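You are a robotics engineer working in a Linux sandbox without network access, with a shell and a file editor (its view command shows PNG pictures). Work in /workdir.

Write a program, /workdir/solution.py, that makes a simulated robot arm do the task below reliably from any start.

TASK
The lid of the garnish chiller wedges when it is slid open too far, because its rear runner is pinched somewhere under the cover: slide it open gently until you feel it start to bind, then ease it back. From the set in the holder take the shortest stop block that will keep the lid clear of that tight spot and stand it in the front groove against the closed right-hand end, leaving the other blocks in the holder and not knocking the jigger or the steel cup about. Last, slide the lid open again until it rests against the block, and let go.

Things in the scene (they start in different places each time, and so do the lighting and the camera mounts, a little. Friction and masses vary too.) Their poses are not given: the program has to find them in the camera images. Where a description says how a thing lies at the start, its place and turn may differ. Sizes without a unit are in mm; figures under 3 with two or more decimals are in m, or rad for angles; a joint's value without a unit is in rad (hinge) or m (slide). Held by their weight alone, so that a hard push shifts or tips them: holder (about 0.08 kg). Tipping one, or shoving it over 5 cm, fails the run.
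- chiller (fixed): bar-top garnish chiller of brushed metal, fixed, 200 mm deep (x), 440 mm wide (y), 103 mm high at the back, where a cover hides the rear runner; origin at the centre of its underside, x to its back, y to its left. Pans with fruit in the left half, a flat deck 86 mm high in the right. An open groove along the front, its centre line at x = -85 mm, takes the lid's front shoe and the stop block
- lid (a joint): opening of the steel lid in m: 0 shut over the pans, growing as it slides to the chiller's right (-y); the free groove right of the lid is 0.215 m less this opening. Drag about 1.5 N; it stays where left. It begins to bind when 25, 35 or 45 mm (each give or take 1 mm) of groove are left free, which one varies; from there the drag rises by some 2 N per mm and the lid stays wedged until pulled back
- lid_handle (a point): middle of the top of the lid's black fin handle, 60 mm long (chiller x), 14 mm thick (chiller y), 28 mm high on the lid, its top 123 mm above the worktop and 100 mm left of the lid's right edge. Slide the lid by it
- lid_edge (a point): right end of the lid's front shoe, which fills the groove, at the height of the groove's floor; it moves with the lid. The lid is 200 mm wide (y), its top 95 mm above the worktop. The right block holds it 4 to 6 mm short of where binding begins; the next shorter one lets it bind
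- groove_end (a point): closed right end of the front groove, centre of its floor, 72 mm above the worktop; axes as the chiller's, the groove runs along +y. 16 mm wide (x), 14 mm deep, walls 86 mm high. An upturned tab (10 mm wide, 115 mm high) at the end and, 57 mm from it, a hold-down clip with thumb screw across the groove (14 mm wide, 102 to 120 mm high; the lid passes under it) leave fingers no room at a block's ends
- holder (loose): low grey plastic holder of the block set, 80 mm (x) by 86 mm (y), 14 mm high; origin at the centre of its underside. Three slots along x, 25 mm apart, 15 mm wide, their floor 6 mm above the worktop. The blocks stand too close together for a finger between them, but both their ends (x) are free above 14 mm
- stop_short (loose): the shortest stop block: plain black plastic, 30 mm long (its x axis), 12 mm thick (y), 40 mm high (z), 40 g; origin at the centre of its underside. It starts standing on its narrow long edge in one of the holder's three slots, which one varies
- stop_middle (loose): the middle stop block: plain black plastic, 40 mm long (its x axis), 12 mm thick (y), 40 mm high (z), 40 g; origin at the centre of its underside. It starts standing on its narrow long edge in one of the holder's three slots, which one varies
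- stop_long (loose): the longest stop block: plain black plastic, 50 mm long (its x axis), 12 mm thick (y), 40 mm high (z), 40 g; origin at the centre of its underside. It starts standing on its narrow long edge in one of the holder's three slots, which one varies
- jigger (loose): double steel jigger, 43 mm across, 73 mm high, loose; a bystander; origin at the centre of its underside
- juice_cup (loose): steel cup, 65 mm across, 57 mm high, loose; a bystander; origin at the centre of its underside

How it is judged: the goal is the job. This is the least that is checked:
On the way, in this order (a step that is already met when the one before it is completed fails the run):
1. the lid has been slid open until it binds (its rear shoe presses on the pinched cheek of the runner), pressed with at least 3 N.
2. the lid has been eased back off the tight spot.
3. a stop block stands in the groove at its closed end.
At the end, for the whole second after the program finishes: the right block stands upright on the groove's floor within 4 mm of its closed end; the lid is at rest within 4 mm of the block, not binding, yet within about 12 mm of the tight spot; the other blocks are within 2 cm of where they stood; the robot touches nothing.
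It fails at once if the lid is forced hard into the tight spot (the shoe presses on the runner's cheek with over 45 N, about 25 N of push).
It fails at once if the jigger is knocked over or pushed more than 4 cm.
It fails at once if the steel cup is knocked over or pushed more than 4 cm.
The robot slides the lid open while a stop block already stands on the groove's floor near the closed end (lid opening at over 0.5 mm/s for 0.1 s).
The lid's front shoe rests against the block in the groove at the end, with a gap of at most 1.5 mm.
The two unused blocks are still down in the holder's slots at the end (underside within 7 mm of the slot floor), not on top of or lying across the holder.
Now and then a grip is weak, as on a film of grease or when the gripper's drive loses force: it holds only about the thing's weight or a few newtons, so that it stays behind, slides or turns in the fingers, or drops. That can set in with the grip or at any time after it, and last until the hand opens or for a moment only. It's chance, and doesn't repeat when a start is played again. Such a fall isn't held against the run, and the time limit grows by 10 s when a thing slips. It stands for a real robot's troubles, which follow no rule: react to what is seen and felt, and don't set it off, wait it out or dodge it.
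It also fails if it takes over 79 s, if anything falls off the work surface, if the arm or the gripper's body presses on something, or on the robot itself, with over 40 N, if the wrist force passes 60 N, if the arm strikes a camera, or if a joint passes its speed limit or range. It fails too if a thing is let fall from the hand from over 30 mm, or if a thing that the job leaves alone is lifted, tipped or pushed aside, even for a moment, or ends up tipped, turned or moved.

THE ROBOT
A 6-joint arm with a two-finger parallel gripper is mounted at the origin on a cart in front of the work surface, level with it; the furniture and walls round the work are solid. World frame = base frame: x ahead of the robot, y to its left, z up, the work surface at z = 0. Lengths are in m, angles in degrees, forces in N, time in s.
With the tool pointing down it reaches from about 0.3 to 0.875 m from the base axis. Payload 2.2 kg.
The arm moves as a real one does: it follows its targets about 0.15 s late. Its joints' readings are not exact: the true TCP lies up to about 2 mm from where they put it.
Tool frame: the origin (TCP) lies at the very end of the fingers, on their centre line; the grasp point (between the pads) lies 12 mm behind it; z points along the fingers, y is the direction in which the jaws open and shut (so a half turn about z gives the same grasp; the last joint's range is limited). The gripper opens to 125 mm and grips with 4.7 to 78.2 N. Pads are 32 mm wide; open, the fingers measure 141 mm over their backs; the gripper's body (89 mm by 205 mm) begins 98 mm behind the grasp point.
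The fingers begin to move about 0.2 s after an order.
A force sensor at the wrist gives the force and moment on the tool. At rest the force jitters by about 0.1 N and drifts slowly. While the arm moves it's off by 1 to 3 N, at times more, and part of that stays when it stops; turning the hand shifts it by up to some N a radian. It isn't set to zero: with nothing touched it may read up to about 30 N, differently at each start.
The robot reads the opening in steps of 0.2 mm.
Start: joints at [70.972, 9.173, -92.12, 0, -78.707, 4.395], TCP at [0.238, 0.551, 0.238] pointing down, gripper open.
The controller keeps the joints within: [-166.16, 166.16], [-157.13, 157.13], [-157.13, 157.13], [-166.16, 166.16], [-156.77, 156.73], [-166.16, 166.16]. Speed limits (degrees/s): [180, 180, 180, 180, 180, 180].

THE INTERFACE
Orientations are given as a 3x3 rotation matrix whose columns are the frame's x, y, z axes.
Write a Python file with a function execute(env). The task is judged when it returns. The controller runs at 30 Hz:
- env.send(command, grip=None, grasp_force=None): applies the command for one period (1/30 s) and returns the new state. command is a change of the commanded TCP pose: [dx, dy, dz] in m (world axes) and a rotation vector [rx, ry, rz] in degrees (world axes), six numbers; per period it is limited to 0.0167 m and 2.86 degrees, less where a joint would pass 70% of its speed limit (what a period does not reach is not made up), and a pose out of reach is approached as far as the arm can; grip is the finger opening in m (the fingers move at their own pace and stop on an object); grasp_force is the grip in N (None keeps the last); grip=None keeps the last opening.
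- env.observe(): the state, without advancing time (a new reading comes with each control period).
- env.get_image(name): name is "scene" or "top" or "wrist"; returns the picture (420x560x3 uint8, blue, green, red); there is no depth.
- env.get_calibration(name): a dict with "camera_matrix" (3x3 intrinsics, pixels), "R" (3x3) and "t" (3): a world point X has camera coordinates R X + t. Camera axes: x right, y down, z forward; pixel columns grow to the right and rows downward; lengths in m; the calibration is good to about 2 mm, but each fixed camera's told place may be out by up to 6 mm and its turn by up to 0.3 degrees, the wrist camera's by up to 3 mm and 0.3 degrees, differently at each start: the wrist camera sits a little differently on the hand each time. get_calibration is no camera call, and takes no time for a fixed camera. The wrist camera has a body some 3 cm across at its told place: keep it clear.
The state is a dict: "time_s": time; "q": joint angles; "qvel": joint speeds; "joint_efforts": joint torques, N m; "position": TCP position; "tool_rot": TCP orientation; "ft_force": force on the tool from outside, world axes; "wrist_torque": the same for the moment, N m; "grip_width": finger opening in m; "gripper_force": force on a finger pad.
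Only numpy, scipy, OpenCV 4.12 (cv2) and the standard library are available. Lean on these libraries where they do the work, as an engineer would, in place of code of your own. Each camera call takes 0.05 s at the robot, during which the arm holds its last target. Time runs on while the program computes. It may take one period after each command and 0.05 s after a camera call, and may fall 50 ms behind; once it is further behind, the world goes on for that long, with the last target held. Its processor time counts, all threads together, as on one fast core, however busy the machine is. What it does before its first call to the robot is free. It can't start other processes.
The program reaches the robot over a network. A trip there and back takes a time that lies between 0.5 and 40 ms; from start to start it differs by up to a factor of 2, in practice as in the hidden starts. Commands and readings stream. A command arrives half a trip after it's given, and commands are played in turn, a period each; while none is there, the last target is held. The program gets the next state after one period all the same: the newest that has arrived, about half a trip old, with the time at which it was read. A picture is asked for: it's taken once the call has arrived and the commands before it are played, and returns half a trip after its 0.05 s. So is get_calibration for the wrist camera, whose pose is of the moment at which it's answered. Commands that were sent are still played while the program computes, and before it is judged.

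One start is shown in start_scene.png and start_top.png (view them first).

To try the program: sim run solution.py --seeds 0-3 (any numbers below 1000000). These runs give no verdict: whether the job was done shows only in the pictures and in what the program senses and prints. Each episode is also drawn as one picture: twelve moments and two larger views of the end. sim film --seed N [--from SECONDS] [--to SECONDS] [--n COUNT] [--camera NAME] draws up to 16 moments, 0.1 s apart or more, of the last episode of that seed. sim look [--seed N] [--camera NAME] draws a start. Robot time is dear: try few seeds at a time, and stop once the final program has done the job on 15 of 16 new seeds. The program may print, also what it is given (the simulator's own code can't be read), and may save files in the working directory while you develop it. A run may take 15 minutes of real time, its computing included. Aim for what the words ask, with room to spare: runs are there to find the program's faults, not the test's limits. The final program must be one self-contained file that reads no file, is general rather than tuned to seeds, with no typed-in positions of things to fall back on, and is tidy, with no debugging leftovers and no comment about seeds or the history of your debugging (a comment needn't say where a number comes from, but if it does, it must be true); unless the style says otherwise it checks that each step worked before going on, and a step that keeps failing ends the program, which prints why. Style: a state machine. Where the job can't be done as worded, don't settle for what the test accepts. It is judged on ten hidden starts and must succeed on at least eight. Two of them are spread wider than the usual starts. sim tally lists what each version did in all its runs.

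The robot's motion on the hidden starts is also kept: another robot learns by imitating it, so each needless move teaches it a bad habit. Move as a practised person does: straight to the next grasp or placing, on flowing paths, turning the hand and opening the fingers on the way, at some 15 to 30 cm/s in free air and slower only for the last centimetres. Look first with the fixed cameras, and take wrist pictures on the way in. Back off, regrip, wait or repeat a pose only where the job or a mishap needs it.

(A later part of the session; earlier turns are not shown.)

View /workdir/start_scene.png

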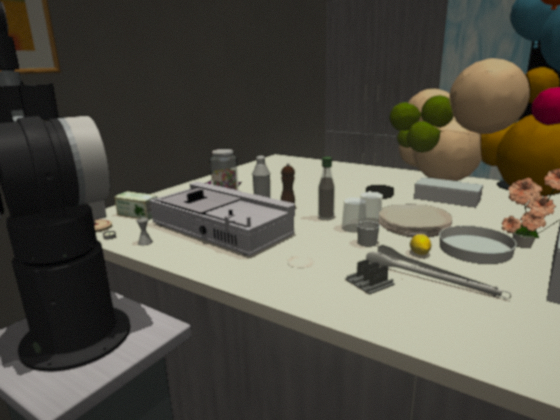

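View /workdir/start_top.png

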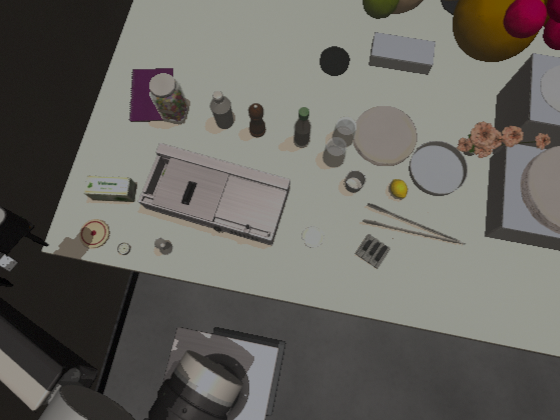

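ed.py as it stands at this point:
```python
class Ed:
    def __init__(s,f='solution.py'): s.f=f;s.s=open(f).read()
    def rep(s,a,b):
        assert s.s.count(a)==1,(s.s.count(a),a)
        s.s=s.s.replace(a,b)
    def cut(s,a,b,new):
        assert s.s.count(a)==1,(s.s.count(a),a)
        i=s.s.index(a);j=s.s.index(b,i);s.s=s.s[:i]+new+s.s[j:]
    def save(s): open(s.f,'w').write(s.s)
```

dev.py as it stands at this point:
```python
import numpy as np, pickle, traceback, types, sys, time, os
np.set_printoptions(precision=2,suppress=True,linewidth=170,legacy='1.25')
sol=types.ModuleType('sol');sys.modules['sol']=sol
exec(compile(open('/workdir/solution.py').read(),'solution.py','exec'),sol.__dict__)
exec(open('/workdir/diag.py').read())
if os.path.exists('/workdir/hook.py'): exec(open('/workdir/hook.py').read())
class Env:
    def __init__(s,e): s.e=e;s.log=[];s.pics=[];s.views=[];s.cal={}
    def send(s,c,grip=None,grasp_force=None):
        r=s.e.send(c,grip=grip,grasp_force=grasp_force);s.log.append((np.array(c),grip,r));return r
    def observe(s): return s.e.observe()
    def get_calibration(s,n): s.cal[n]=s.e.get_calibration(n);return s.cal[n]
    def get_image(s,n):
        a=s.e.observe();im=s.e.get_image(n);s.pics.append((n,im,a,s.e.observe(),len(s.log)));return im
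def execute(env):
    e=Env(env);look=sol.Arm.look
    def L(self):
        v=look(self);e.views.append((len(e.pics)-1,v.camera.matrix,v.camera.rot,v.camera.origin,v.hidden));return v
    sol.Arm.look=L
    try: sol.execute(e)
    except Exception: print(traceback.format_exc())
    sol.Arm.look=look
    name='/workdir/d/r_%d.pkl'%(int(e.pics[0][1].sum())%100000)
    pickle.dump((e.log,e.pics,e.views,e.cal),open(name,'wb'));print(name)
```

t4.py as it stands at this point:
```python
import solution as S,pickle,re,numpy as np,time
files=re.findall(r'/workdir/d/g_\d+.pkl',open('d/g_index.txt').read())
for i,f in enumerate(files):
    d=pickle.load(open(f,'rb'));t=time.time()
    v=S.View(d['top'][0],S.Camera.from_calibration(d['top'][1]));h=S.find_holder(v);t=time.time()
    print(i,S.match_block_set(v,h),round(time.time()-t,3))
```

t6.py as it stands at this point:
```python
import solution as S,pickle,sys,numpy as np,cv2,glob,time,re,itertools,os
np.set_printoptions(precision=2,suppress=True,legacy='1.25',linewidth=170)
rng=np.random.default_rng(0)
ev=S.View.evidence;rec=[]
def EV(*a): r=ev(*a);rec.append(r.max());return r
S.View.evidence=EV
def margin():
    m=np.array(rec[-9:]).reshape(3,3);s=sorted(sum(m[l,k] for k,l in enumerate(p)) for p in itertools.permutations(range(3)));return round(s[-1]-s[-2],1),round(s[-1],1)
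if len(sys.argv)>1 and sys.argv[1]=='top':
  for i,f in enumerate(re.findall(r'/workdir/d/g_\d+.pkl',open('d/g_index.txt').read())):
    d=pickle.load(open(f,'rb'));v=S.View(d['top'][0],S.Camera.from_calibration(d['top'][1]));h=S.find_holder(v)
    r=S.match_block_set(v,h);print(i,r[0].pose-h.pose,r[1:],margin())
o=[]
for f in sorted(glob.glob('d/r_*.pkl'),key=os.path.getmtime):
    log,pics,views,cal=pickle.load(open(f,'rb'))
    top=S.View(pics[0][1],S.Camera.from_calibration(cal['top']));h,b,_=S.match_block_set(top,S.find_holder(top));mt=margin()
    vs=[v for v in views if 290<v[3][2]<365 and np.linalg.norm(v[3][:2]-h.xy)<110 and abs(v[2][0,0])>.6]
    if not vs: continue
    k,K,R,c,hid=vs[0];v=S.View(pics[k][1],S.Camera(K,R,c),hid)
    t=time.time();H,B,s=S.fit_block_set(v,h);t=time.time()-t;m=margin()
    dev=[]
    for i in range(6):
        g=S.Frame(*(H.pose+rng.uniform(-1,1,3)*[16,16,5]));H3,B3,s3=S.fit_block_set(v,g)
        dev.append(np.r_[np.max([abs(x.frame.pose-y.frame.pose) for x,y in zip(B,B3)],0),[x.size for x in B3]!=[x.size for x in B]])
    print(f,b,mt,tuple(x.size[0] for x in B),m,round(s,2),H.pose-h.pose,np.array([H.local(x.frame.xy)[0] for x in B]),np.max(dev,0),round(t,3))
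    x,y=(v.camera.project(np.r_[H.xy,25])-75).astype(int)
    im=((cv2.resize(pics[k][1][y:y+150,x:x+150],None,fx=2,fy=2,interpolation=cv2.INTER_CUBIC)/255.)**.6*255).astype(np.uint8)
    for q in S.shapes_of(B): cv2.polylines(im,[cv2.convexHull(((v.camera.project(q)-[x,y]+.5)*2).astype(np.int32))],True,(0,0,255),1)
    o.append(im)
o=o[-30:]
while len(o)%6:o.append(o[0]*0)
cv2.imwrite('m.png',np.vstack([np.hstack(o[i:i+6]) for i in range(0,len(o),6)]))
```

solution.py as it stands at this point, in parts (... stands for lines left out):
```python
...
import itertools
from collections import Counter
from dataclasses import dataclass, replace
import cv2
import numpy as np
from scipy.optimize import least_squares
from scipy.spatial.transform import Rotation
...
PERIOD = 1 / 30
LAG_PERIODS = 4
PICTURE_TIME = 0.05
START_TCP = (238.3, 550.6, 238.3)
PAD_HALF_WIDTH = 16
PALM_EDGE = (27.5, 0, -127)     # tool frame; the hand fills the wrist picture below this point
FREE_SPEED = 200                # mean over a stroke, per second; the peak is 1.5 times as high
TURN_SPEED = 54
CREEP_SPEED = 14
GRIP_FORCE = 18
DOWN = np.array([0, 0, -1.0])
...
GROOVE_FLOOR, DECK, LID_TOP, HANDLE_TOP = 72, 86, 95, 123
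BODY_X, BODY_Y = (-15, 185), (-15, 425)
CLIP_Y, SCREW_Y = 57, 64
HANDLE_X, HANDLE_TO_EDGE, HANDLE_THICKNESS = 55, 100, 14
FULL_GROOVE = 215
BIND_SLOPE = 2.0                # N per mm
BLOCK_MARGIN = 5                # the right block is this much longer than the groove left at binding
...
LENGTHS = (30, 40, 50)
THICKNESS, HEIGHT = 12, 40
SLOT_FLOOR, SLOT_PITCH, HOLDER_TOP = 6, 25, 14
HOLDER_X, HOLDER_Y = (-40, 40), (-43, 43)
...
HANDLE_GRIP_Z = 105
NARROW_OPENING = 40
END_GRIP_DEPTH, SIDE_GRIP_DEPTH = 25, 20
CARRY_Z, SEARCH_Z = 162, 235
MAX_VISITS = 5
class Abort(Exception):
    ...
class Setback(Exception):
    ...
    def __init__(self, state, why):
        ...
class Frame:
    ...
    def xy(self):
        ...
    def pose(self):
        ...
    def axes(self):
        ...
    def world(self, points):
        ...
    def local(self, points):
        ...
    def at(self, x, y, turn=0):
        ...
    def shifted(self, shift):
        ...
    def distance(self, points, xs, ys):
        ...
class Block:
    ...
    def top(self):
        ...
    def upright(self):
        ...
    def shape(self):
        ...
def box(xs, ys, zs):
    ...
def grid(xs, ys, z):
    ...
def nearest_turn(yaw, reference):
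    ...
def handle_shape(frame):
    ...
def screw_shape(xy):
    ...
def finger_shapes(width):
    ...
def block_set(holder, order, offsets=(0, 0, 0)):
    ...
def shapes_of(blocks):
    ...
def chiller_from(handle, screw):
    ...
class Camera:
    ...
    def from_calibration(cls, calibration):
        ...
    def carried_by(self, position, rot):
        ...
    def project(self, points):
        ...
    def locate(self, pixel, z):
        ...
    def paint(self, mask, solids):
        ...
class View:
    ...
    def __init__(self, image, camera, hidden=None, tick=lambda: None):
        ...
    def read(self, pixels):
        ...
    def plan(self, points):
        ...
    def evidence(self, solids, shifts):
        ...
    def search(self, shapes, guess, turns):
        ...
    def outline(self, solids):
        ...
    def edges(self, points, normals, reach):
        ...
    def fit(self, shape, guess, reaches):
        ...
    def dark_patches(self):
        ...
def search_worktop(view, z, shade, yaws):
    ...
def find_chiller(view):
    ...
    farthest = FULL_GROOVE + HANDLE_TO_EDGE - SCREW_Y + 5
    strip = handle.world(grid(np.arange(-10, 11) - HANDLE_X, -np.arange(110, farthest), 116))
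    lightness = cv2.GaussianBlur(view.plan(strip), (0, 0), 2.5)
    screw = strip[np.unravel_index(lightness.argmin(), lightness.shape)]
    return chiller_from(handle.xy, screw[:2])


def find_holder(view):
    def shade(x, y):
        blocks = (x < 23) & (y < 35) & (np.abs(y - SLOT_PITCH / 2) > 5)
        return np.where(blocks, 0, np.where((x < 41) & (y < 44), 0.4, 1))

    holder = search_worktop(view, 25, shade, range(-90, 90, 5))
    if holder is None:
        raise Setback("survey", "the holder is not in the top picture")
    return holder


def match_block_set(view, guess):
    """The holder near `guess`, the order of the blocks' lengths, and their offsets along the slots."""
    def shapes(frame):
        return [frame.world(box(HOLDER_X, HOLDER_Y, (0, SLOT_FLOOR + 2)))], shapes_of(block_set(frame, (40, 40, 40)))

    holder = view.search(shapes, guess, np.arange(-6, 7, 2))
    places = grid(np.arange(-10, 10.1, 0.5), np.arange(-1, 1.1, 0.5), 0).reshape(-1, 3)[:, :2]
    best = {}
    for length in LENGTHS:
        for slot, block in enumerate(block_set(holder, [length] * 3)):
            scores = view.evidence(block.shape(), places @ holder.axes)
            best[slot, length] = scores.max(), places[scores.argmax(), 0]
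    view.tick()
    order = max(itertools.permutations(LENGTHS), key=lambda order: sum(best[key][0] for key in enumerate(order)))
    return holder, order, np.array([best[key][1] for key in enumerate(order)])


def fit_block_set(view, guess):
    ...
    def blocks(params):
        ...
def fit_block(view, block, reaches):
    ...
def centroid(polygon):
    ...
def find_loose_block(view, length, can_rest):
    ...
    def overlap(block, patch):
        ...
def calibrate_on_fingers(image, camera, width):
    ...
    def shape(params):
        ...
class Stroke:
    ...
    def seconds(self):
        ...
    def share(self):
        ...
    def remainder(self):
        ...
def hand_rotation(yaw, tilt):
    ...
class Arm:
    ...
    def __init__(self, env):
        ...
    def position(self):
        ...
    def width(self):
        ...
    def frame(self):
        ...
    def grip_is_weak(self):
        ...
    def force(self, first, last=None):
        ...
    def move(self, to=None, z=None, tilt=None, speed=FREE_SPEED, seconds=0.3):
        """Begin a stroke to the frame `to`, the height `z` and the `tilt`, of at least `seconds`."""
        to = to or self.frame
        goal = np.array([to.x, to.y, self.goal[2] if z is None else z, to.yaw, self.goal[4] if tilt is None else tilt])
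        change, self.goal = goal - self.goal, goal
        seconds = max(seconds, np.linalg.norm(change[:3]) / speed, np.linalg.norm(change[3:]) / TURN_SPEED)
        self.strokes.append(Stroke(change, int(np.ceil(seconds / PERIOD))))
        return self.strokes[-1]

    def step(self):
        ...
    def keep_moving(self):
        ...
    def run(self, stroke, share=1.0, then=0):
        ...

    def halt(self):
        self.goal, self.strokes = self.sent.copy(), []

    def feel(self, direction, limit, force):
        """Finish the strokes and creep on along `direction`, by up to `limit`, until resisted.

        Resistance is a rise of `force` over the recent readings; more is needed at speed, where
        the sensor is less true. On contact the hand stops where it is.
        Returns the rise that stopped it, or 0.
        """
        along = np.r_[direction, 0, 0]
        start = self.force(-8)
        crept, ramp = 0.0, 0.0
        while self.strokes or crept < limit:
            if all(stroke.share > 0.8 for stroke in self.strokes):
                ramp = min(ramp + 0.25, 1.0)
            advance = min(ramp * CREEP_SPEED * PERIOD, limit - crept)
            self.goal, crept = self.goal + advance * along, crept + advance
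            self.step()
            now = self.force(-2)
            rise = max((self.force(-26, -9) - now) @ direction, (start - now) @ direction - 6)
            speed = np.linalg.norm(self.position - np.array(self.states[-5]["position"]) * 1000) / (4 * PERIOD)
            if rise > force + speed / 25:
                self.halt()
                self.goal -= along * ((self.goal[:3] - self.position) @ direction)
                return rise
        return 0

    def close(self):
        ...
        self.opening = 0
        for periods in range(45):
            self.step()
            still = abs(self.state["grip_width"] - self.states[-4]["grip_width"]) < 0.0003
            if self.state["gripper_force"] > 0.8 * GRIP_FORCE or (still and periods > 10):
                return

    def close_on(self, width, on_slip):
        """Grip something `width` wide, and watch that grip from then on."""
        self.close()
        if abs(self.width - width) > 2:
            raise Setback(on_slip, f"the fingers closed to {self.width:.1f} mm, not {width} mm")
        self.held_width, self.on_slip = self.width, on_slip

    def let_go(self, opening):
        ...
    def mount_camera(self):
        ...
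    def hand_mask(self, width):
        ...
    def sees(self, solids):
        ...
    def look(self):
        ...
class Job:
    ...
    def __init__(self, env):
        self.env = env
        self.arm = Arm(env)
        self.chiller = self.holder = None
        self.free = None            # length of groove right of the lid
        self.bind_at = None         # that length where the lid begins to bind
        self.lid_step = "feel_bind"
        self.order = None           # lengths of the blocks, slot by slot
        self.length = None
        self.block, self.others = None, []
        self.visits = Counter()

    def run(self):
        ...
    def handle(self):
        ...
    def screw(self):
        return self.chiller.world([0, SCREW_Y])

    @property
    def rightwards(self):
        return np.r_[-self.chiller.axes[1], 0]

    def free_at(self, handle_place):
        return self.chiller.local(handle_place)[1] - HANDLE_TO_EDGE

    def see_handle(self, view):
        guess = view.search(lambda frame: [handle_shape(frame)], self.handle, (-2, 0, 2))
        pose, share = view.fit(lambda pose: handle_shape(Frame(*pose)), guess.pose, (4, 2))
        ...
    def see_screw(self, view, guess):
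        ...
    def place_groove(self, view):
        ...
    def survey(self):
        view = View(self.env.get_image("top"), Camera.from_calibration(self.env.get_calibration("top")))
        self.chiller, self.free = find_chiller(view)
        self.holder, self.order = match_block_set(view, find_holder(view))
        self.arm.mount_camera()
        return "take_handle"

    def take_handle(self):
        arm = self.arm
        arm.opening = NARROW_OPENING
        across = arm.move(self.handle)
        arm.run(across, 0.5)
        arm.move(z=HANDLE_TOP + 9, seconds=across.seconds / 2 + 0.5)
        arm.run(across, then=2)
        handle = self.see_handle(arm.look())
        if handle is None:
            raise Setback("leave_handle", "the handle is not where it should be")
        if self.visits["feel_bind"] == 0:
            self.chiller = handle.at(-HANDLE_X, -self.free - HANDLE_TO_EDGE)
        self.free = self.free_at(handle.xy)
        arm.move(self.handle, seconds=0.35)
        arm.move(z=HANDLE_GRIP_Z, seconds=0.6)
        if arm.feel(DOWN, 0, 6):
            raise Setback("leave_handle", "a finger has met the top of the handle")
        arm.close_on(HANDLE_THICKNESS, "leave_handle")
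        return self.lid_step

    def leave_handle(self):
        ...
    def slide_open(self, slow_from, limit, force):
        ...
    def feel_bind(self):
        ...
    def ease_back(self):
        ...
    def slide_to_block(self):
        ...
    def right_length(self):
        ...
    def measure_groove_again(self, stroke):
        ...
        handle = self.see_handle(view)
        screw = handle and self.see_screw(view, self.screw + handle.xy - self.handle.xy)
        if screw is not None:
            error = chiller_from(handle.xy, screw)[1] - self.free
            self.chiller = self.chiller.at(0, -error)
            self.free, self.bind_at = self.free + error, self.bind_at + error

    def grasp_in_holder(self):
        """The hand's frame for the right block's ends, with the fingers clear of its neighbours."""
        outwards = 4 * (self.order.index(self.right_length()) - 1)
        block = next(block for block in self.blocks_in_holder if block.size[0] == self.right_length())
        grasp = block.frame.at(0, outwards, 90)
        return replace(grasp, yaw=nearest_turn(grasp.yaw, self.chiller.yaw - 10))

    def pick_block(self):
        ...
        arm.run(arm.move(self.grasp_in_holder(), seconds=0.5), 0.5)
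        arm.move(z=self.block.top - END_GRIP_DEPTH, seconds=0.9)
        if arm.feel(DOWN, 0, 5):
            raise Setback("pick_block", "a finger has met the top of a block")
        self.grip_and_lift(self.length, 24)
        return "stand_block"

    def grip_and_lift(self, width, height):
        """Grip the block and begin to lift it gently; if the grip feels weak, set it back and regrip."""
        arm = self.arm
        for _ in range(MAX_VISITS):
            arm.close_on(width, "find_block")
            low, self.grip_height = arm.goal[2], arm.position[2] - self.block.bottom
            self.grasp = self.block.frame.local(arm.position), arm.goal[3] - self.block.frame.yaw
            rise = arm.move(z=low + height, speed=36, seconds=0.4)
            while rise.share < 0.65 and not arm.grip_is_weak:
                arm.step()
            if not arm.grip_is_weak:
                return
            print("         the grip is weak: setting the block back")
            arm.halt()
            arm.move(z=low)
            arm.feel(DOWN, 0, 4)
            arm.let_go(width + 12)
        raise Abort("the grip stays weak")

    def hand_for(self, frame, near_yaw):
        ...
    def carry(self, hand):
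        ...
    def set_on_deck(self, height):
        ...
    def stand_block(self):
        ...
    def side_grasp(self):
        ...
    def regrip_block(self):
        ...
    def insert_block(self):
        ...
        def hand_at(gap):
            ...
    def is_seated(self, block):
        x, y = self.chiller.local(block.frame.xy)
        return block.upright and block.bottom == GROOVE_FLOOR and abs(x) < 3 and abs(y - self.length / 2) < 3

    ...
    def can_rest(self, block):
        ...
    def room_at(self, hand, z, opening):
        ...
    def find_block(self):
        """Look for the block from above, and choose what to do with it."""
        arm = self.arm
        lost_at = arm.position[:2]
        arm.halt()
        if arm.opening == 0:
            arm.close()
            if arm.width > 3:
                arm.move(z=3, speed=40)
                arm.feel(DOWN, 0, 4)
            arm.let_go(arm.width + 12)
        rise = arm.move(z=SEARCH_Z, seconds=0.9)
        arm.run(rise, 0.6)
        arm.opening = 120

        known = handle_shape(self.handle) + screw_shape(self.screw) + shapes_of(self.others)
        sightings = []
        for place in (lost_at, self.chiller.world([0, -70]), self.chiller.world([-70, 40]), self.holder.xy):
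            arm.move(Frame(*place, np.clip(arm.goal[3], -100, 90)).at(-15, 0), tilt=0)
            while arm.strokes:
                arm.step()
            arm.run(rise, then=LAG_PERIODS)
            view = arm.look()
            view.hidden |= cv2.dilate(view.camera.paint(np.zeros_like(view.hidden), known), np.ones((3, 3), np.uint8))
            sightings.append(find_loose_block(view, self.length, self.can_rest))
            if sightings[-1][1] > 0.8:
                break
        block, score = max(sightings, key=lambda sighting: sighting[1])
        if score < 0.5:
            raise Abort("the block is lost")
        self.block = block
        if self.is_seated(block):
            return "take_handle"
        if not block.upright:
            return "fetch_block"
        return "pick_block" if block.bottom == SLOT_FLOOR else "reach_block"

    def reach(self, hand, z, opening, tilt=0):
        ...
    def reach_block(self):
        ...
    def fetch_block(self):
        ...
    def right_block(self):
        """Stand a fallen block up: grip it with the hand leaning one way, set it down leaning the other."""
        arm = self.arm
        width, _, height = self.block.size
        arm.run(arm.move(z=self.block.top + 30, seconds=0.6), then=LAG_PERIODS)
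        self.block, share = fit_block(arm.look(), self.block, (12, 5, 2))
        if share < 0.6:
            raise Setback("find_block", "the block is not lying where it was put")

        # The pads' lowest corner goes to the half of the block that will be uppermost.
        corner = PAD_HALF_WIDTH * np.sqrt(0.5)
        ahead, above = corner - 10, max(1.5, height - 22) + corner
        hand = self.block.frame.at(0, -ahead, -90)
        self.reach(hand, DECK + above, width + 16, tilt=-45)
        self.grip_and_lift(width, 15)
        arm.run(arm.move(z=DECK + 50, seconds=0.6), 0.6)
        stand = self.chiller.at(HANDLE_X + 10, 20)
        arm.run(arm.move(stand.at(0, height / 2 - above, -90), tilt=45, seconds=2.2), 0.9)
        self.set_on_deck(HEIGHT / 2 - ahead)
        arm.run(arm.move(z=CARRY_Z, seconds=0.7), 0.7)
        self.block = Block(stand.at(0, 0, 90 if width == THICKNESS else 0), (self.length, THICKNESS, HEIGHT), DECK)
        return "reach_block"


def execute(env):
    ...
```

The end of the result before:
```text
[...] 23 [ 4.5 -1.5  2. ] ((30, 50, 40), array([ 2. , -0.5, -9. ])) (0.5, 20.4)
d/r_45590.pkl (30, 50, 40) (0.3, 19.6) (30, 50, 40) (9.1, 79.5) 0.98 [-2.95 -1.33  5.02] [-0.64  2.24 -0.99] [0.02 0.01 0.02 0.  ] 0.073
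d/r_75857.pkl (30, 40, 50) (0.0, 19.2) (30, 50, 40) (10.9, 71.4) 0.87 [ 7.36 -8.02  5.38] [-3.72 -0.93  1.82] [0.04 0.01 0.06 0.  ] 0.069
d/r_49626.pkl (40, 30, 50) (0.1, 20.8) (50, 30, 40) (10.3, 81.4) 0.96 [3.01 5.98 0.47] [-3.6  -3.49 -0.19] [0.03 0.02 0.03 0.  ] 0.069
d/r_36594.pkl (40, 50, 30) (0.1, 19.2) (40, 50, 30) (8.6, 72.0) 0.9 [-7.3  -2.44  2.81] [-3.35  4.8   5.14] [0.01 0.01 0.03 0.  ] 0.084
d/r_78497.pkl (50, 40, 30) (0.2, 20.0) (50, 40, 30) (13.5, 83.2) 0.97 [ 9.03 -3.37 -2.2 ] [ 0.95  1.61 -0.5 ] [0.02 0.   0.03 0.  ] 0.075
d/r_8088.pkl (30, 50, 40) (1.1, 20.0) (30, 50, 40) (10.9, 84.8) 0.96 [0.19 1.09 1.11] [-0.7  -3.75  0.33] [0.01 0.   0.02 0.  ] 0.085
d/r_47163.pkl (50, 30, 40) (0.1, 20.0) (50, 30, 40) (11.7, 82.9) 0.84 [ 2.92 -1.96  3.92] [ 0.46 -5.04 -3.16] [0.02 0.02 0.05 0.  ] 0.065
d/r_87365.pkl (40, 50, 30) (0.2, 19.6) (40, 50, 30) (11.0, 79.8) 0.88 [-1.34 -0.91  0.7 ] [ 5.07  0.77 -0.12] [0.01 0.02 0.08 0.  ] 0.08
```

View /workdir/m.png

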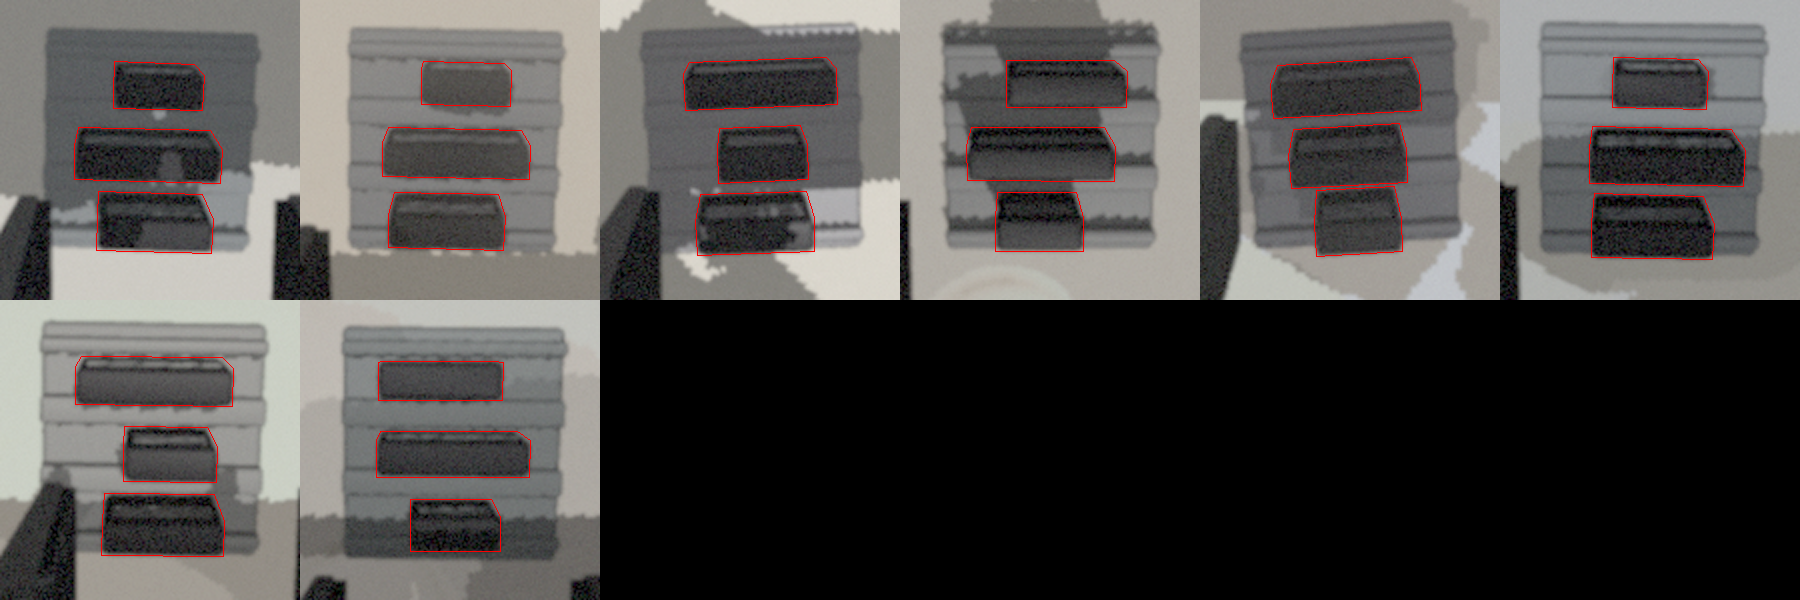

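```bash
cd /workdir; python3 - <<'E'
from ed import Ed
e=Ed()
e.rep('''def find_holder(view):
''','''def find_holder(view):
    """The holder in the top picture, and its blocks, ordered by how dark each slot looks."""
''')
e.rep('''    return holder


def match_block_set''','''    lightness = [view.plan(holder.world(grid(np.arange(-32, 33), slot * SLOT_PITCH + np.arange(-3, 4), 28))).mean()
                 for slot in (-1, 0, 1)]
    return holder, block_set(holder, [LENGTHS[rank] for rank in np.argsort(np.argsort(lightness)[::-1])])


def match_block_set''')
e.rep("self.holder, self.order = match_block_set(view, find_holder(view))","self.holder, self.block_set = find_holder(view)")
e.rep("        self.order = None           # lengths of the blocks, slot by slot\n","        self.block_set = None       # the three blocks, slot by slot\n")
e.rep("        self.block, self.others = None, []\n","        self.block = None\n        self.grasp = self.grip_height = None\n")
e.rep('''    def free_at(self''','''    @property
    def others(self):
        return [block for block in self.block_set if block.size[0] != self.length]

    def free_at(self''')
e.cut("    def grasp_in_holder","    def grip_and_lift",'''    def aim_in_holder(self):
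        """Choose the right block. Returns the hand's frame for its ends, clear of its neighbours."""
        slot = [block.size[0] for block in self.block_set].index(self.right_length())
        self.block = self.block_set[slot]
        hand = self.block.frame.at(0, 4 * (slot - 1), 90)
        return replace(hand, yaw=nearest_turn(hand.yaw, self.chiller.yaw - 10))

    def pick_block(self):
        arm = self.arm
        if arm.opening == 0:
            arm.let_go(arm.width + 12)
        arm.run(arm.move(z=CARRY_Z, seconds=0.6), 0.45)
        across = arm.move(self.aim_in_holder())
        if self.length is None and abs(self.right_length() - BLOCK_MARGIN - self.bind_at) > 2:
            self.measure_groove_again(across)
        self.length = self.right_length()
        arm.opening = self.length + 22
        arm.run(across, 0.7)
        arm.move(z=self.block.top + 25, seconds=0.3 * across.seconds + 0.75)
        arm.run(across, then=3)
        holder, blocks, share = fit_block_set(arm.look(), self.holder)
        if share < 0.55:
            raise Setback("pick_block", "the blocks are not clear in the wrist picture")
        self.holder, self.block_set = holder, blocks
        arm.run(arm.move(self.aim_in_holder(), seconds=0.45), 0.4)
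        arm.move(z=self.block.top - END_GRIP_DEPTH, seconds=0.9)
        if arm.feel(DOWN, 0, 5):
            raise Setback("pick_block", "a finger has met the top of a block")
        self.grip_and_lift(self.length, 24, on_miss="pick_block")
        return "stand_block"

''')
e.rep("def grip_and_lift(self, width, height):","def grip_and_lift(self, width, height, on_miss=\"find_block\"):")
e.rep('arm.close_on(width, "find_block")','arm.close_on(width, on_miss, "find_block")')
e.rep('arm.close_on(HANDLE_THICKNESS, "leave_handle")','arm.close_on(HANDLE_THICKNESS, "leave_handle", "leave_handle")')
e.rep("def close_on(self, width, on_slip):","def close_on(self, width, on_miss, on_slip):")
e.rep('raise Setback(on_slip, f"the fingers closed','raise Setback(on_miss, f"the fingers closed')
e.rep("""        seconds = max(seconds, np.linalg.norm(change[:3]) / speed, np.linalg.norm(change[3:]) / TURN_SPEED)
""","""        seconds = max(seconds, np.linalg.norm(change[:3]) / speed, np.abs(change[3:]) @ [1, 1.3] / TURN_SPEED)
""")
e.rep("""            if rise > force + speed / 25:""","""            turned = Rotation.from_matrix(np.array(self.states[-18]["tool_rot"]).T @ self.state["tool_rot"]).magnitude()
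            if rise > force + speed / 25 + 6 * turned:""")
e.rep("""more is needed at speed, where
        the sensor is less true. On contact the hand stops where it is.
        Returns""","""more is needed at speed and
        while turning, where the sensor is less true. On contact the hand stops where it is.
        Returns""")
e.rep("abs(x) < 3 and abs(y - self.length / 2) < 3","abs(x) < 4 and -4 < y - self.length / 2 < 2.5")
e.rep("known = handle_shape(self.handle) + screw_shape(self.screw) + shapes_of(self.others)",
"""knob = self.chiller.world(box((-30, -15), (150, 184), (15, 55)))
        known = handle_shape(self.handle) + screw_shape(self.screw) + shapes_of(self.others) + [knob]""")
e.rep("tilt=45, seconds=2.2), 0.9)","tilt=45), 0.9)")
e.save()
E
cat > t4.py <<'E'
import solution as S,pickle,re,numpy as np,time
print([''.join(str(b.size[0]//10) for b in S.find_holder(S.View(d['top'][0],S.Camera.from_calibration(d['top'][1])))[1]) for d in (pickle.load(open(f,'rb')) for f in re.findall(r'/workdir/d/g_\d+.pkl',open('d/g_index.txt').read()))])
print('354 354 453 534 543 534 354 453 435 534 435 345 345 534 354 354 354 543 435 354 534 354 453 354')
E
python3 t4.py
sed -i 's/h,b,_=S.match_block_set(top,S.find_holder(top));mt=margin()/h,b=S.find_holder(top);b=[x.size[0] for x in b];mt=0/' t6.py
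cat > hook_drop.py <<'E'
# development only: opens the fingers for a moment while a block is carried
_step=sol.Arm.step
H={'n':None}
def step(self):
    j=JOB[0]
    if H['n'] is None and j.visits[STATE]==1 and self.held_width:
        H['n']=int(np.random.default_rng(int(j.holder.x*10)).uniform(*SPAN)*30);print('      forced drop after',H['n']/30)
    if H['n'] is not None:
        H['n']-=1
        if -5<=H['n']<0:
            keep,self.opening=self.opening,self.width+3
            try: _step(self)
            finally:
                if self.opening!=keep: self.opening=keep
            if H['n']==-5: print('      at',np.r_[j.chiller.local(self.position),self.position[2]],'holder',j.chiller.local(j.holder.xy))
            return
    _step(self)
sol.Arm.step=step
_r2=sol.Job.run
def run2(self): H['n']=None;_r2(self)
sol.Job.run=run2
E
(echo "STATE='stand_block';SPAN=(0.0,1.9)"; cat hook_drop.py) > hook.py; sim run dev.py --seeds 7-10
```

```text
['354', '354', '453', '534', '543', '534', '354', '453', '435', '534', '435', '345', '345', '534', '354', '354', '354', '543', '435', '354', '345', '354', '453', '354']
354 354 453 534 543 534 354 453 435 534 435 345 345 534 354 354 354 543 435 354 534 354 453 354
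seed 7: ran (48.67 s, 0.26 s of it while the program computed)
  peaks (forces smoothed over 0.04 s; joint_speed as a share of its limit): {'wrist_N': 8.98, 'joint_speed': 0.5}
  printed:
      0.0 s  survey
          fit calibrate_on_fingers [-0.09 -0.22 -0.19 -0.34] 1.0
      0.2 s  take_handle
          fit see_handle [0.22 0.45 0.3 ] 1.0
      4.0 s  feel_bind
          feel slide_open 4.8 [ 55.85 122.67 105.52]
             the lid binds with 25.1 mm of groove free
      7.8 s  ease_back
      8.8 s  pick_block
          fit fit_block_set [ 0.57 -0.02 -0.12 -0.28  0.2 ] 0.86
     13.2 s  stand_block
          forced drop after 0.4
          at [ -37.2  -161.19  129.87] holder [ -43.47 -191.48]
             setback: the grip has slipped
     13.9 s  find_block
          loose (Block(frame=Frame(x=503.23272287718527, y=-187.13506566343787, yaw=136.6002396558176), size=(30, 40, 12), bottom=0), 0.9367462043913855) 0.15
     15.7 s  fetch_block
          feel set_on_deck 6.0 [64.87 19.57 89.46]
     24.4 s  right_block
          fit fit_block [-0.31  0.29 -0.39] 0.87
          feel set_on_deck 0 [ 65.47  13.14 102.2 ]
     32.4 s  reach_block
     36.0 s  regrip_block
          fit fit_block [ 0.06 -1.05  1.41] 0.79
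          fit see_screw [0. 0.] 0.0
     37.0 s  insert_block
          fit see_screw [0.74 0.25] 1.0
          feel insert_block 4.0 [-0.12 18.63 95.56]
          feel insert_block 4.6 [-0.06 18.68 91.99]
          fit fit_block [-0.   -0.76  1.63] 0.82
     42.3 s  take_handle
          fit see_handle [0.57 0.71 0.08] 0.94
     45.1 s  slide_to_block
          feel slide_open 4.5 [ 55.47 130.64 105.52]
    Done: the lid rests against the 30 mm block.
          bind 25.077594939482335 free 30.640783202645082 q [ -29.   -2. -114.  -39.  -93.  -85.] [ 71.  31. -77.  41. -52. 136.] err [ 0.86  0.1  -0.58]
    /workdir/d/r_87365.pkl
seed 8: ran (30.72 s, 0.21 s of it while the program computed)
  peaks (forces smoothed over 0.04 s; joint_speed as a share of its limit): {'wrist_N': 11.49, 'joint_speed': 0.51}
  printed:
      0.0 s  survey
          fit calibrate_on_fingers [-0.65 -0.29  0.15 -0.27] 1.0
      0.2 s  take_handle
          fit see_handle [0.32 0.16 0.57] 1.0
      4.2 s  feel_bind
          feel slide_open 5.1 [ 55.74 124.02 105.61]
             the lid binds with 26.6 mm of groove free
      7.5 s  ease_back
      8.6 s  pick_block
          fit fit_block_set [ 0.4  -0.08 -0.02  0.21 -0.18] 0.94
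     12.9 s  stand_block
          forced drop after 0.8333333333333334
          at [ -36.26 -120.01  155.92] holder [ -75.25 -177.6 ]
             setback: the grip has slipped
     14.0 s  find_block
          loose (Block(frame=Frame(x=530.3289927798666, y=-227.48212762480213, yaw=45.18073153514031), size=(30, 12, 40), bottom=0), 0.899210633618748) 0.12
     15.8 s  reach_block
     18.7 s  regrip_block
          fit fit_block [0.38 0.63 1.87] 0.69
          fit see_screw [0. 0.] 0.0
     19.7 s  insert_block
          fit see_screw [0.54 1.1 ] 1.0
          feel insert_block 3.4 [-0.53 18.55 94.56]
          feel insert_block 4.8 [ 1.78 18.54 92.19]
          fit fit_block [ 1.71 -0.67  1.12] 0.58
     24.4 s  take_handle
          fit see_handle [-0.51  0.21  0.04] 0.93
     27.2 s  slide_to_block
          feel slide_open 4.3 [ 55.49 130.44 105.51]
    Done: the lid rests against the 30 mm block.
          bind 26.55394991687156 free 30.44131411999939 q [ -29.   -3. -108.   -0.  -79. -105.] [ 71.  19. -93.   0. -55.  46.] err [ 0.84  0.04 -0.64]
    /workdir/d/r_96738.pkl
seed 9: ran (35.96 s, 0.51 s of it while the program computed)
  peaks (forces smoothed over 0.04 s; joint_speed as a share of its limit): {'wrist_N': 39.93, 'joint_speed': 0.55}
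  printed:
      0.0 s  survey
          fit calibrate_on_fingers [ 0.25  1.81 -0.    0.15] 1.0
      0.1 s  take_handle
          fit see_handle [-0.03 -0.39  0.89] 0.91
      4.1 s  feel_bind
          feel slide_open 5.2 [ 55.73 123.74 105.57]
             the lid binds with 26.3 mm of groove free
      7.5 s  ease_back
      8.6 s  pick_block
          fit fit_block_set [ 0.56 -0.02 -0.18  0.41 -0.16] 0.98
     12.8 s  stand_block
          forced drop after 1.0333333333333334
          at [ 31.97 -85.26 157.32] holder [  -1.47 -199.61]
             setback: the grip has slipped
     14.2 s  find_block
          loose (Block(frame=Frame(x=688.4849022730903, y=-110.78809121206729, yaw=70.85060190728332), size=(30, 40, 12), bottom=0), 0.9559339047465195) 0.12
     16.0 s  fetch_block
          feel reach 10.5 [ 82.07 -45.88  57.13]
             setback: the fingers closed to 54.0 mm, not 40 mm
     19.6 s  find_block
          feel find_block 31.2 [ 88.68 -43.09  55.9 ]
          loose (Block(frame=Frame(x=687.4726899344367, y=-111.14008984305032, yaw=70.76027082597284), size=(30, 40, 12), bottom=0), 0.8038035244057274) 0.09
     21.1 s  fetch_block
          feel reach 12.5 [ 80.73 -46.18  57.11]
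             setback: the fingers closed to 54.0 mm, not 40 mm
     23.0 s  find_block
          feel find_block 32.0 [ 86.64 -43.53  55.96]
          loose (Block(frame=Frame(x=686.9439687117898, y=-110.32188134970049, yaw=70.59482507965454), size=(30, 40, 12), bottom=0), 0.7988435993324621) 0.14
          loose (Block(frame=Frame(x=686.5648587828508, y=-110.47731783213933, yaw=70.50449345471554), size=(30, 40, 12), bottom=0), 0.8106996262409352) 0.09
     25.2 s  fetch_block
          feel reach 14.1 [ 79.9  -45.53  57.09]
             setback: the fingers closed to 54.0 mm, not 40 mm
     27.1 s  find_block
          feel find_block 31.1 [ 86.15 -43.22  56.02]
          loose (Block(frame=Frame(x=686.3165982728144, y=-109.43198880578049, yaw=70.77540541334056), size=(30, 40, 12), bottom=0), 0.7941253595448445) 0.09
          loose (Block(frame=Frame(x=685.9970462642135, y=-109.4972129435147, yaw=70.41860755507719), size=(30, 40, 12), bottom=0), 0.82185070511838) 0.11
     29.4 s  fetch_block
          feel reach 13.3 [ 79.46 -44.4   57.08]
             setback: the fingers closed to 54.0 mm, not 40 mm
     31.3 s  find_block
          feel find_block 33.0 [ 84.71 -43.26  56.39]
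          loose (Block(frame=Frame(x=685.6073801643754, y=-108.46662700963977, yaw=70.45092443261349), size=(30, 40, 12), bottom=0), 0.8012095849300533) 0.11
     32.8 s  fetch_block
          feel reach 13.2 [ 79.17 -43.36  57.12]
             setback: the fingers closed to 54.0 mm, not 40 mm
          bind 26.343719763824318 free 52.7174693669713 q [ -20.    4.  -97.   -0.  -81. -104.] [ 71.  31. -75.   0. -60. 104.] err [ 3.2   1.02 -0.06]
    Stopped: step 'find_block' keeps failing
    /workdir/d/r_42885.pkl
seed 10: ran (30.1 s, 0.12 s of it while the program computed)
  peaks (forces smoothed over 0.04 s; joint_speed as a share of its limit): {'wrist_N': 11.49, 'joint_speed': 0.56}
  printed:
      0.0 s  survey
          fit calibrate_on_fingers [-1.51 -1.49 -0.14  2.16] 1.0
      0.1 s  take_handle
          fit see_handle [ 0.73 -0.1   0.63] 0.98
      4.2 s  feel_bind
          feel slide_open 5.0 [ 55.84 122.81 105.57]
             the lid binds with 25.3 mm of groove free
      7.8 s  ease_back
      8.9 s  pick_block
          fit fit_block_set [ 0.59  0.74 -0.26  0.51  0.22] 0.94
     13.0 s  stand_block
          forced drop after 1.7666666666666666
          at [ 55.21  17.3  125.2 ] holder [  14.54 -177.49]
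             setback: the grip has slipped
     15.1 s  find_block
          feel find_block 5.6 [ 55.68  17.97 109.47]
          loose (Block(frame=Frame(x=571.5898014414532, y=-129.3173874507623, yaw=79.97399323645006), size=(30, 12, 40), bottom=86), 0.9288906357768227) 0.1
     16.6 s  reach_block
     19.2 s  regrip_block
          fit fit_block [ 0.25 -0.13  2.47] 0.83
          fit see_screw [ 0.77 -0.29] 1.0
     20.2 s  insert_block
          fit see_screw [ 0.34 -0.2 ] 1.0
          feel insert_block 2.5 [ 0.11 19.12 95.17]
          feel insert_block 5.3 [ 1.06 19.3  91.98]
          fit fit_block [ 1.06 -0.37  1.29] 0.78
     23.7 s  take_handle
          fit see_handle [ 0.5   0.72 -0.06] 0.94
     26.5 s  slide_to_block
          feel slide_open 4.4 [ 55.49 130.44 105.52]
    Done: the lid rests against the 30 mm block.
          bind 25.306826035462397 free 30.435338737347337 q [ -28.    0. -111.   -0.  -79.  -90.] [ 71.  20. -93.   0. -56.  23.] err [ 0.83  0.04 -0.65]
    /workdir/d/r_47586.pkl
seed 7 drawn, picture: /workdir/pics/film_42_7.png
seed 8 drawn, picture: /workdir/pics/film_42_8.png
seed 9 drawn, picture: /workdir/pics/film_42_9.png
seed 10 drawn, picture: /workdir/pics/film_42_10.png
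4 run
```

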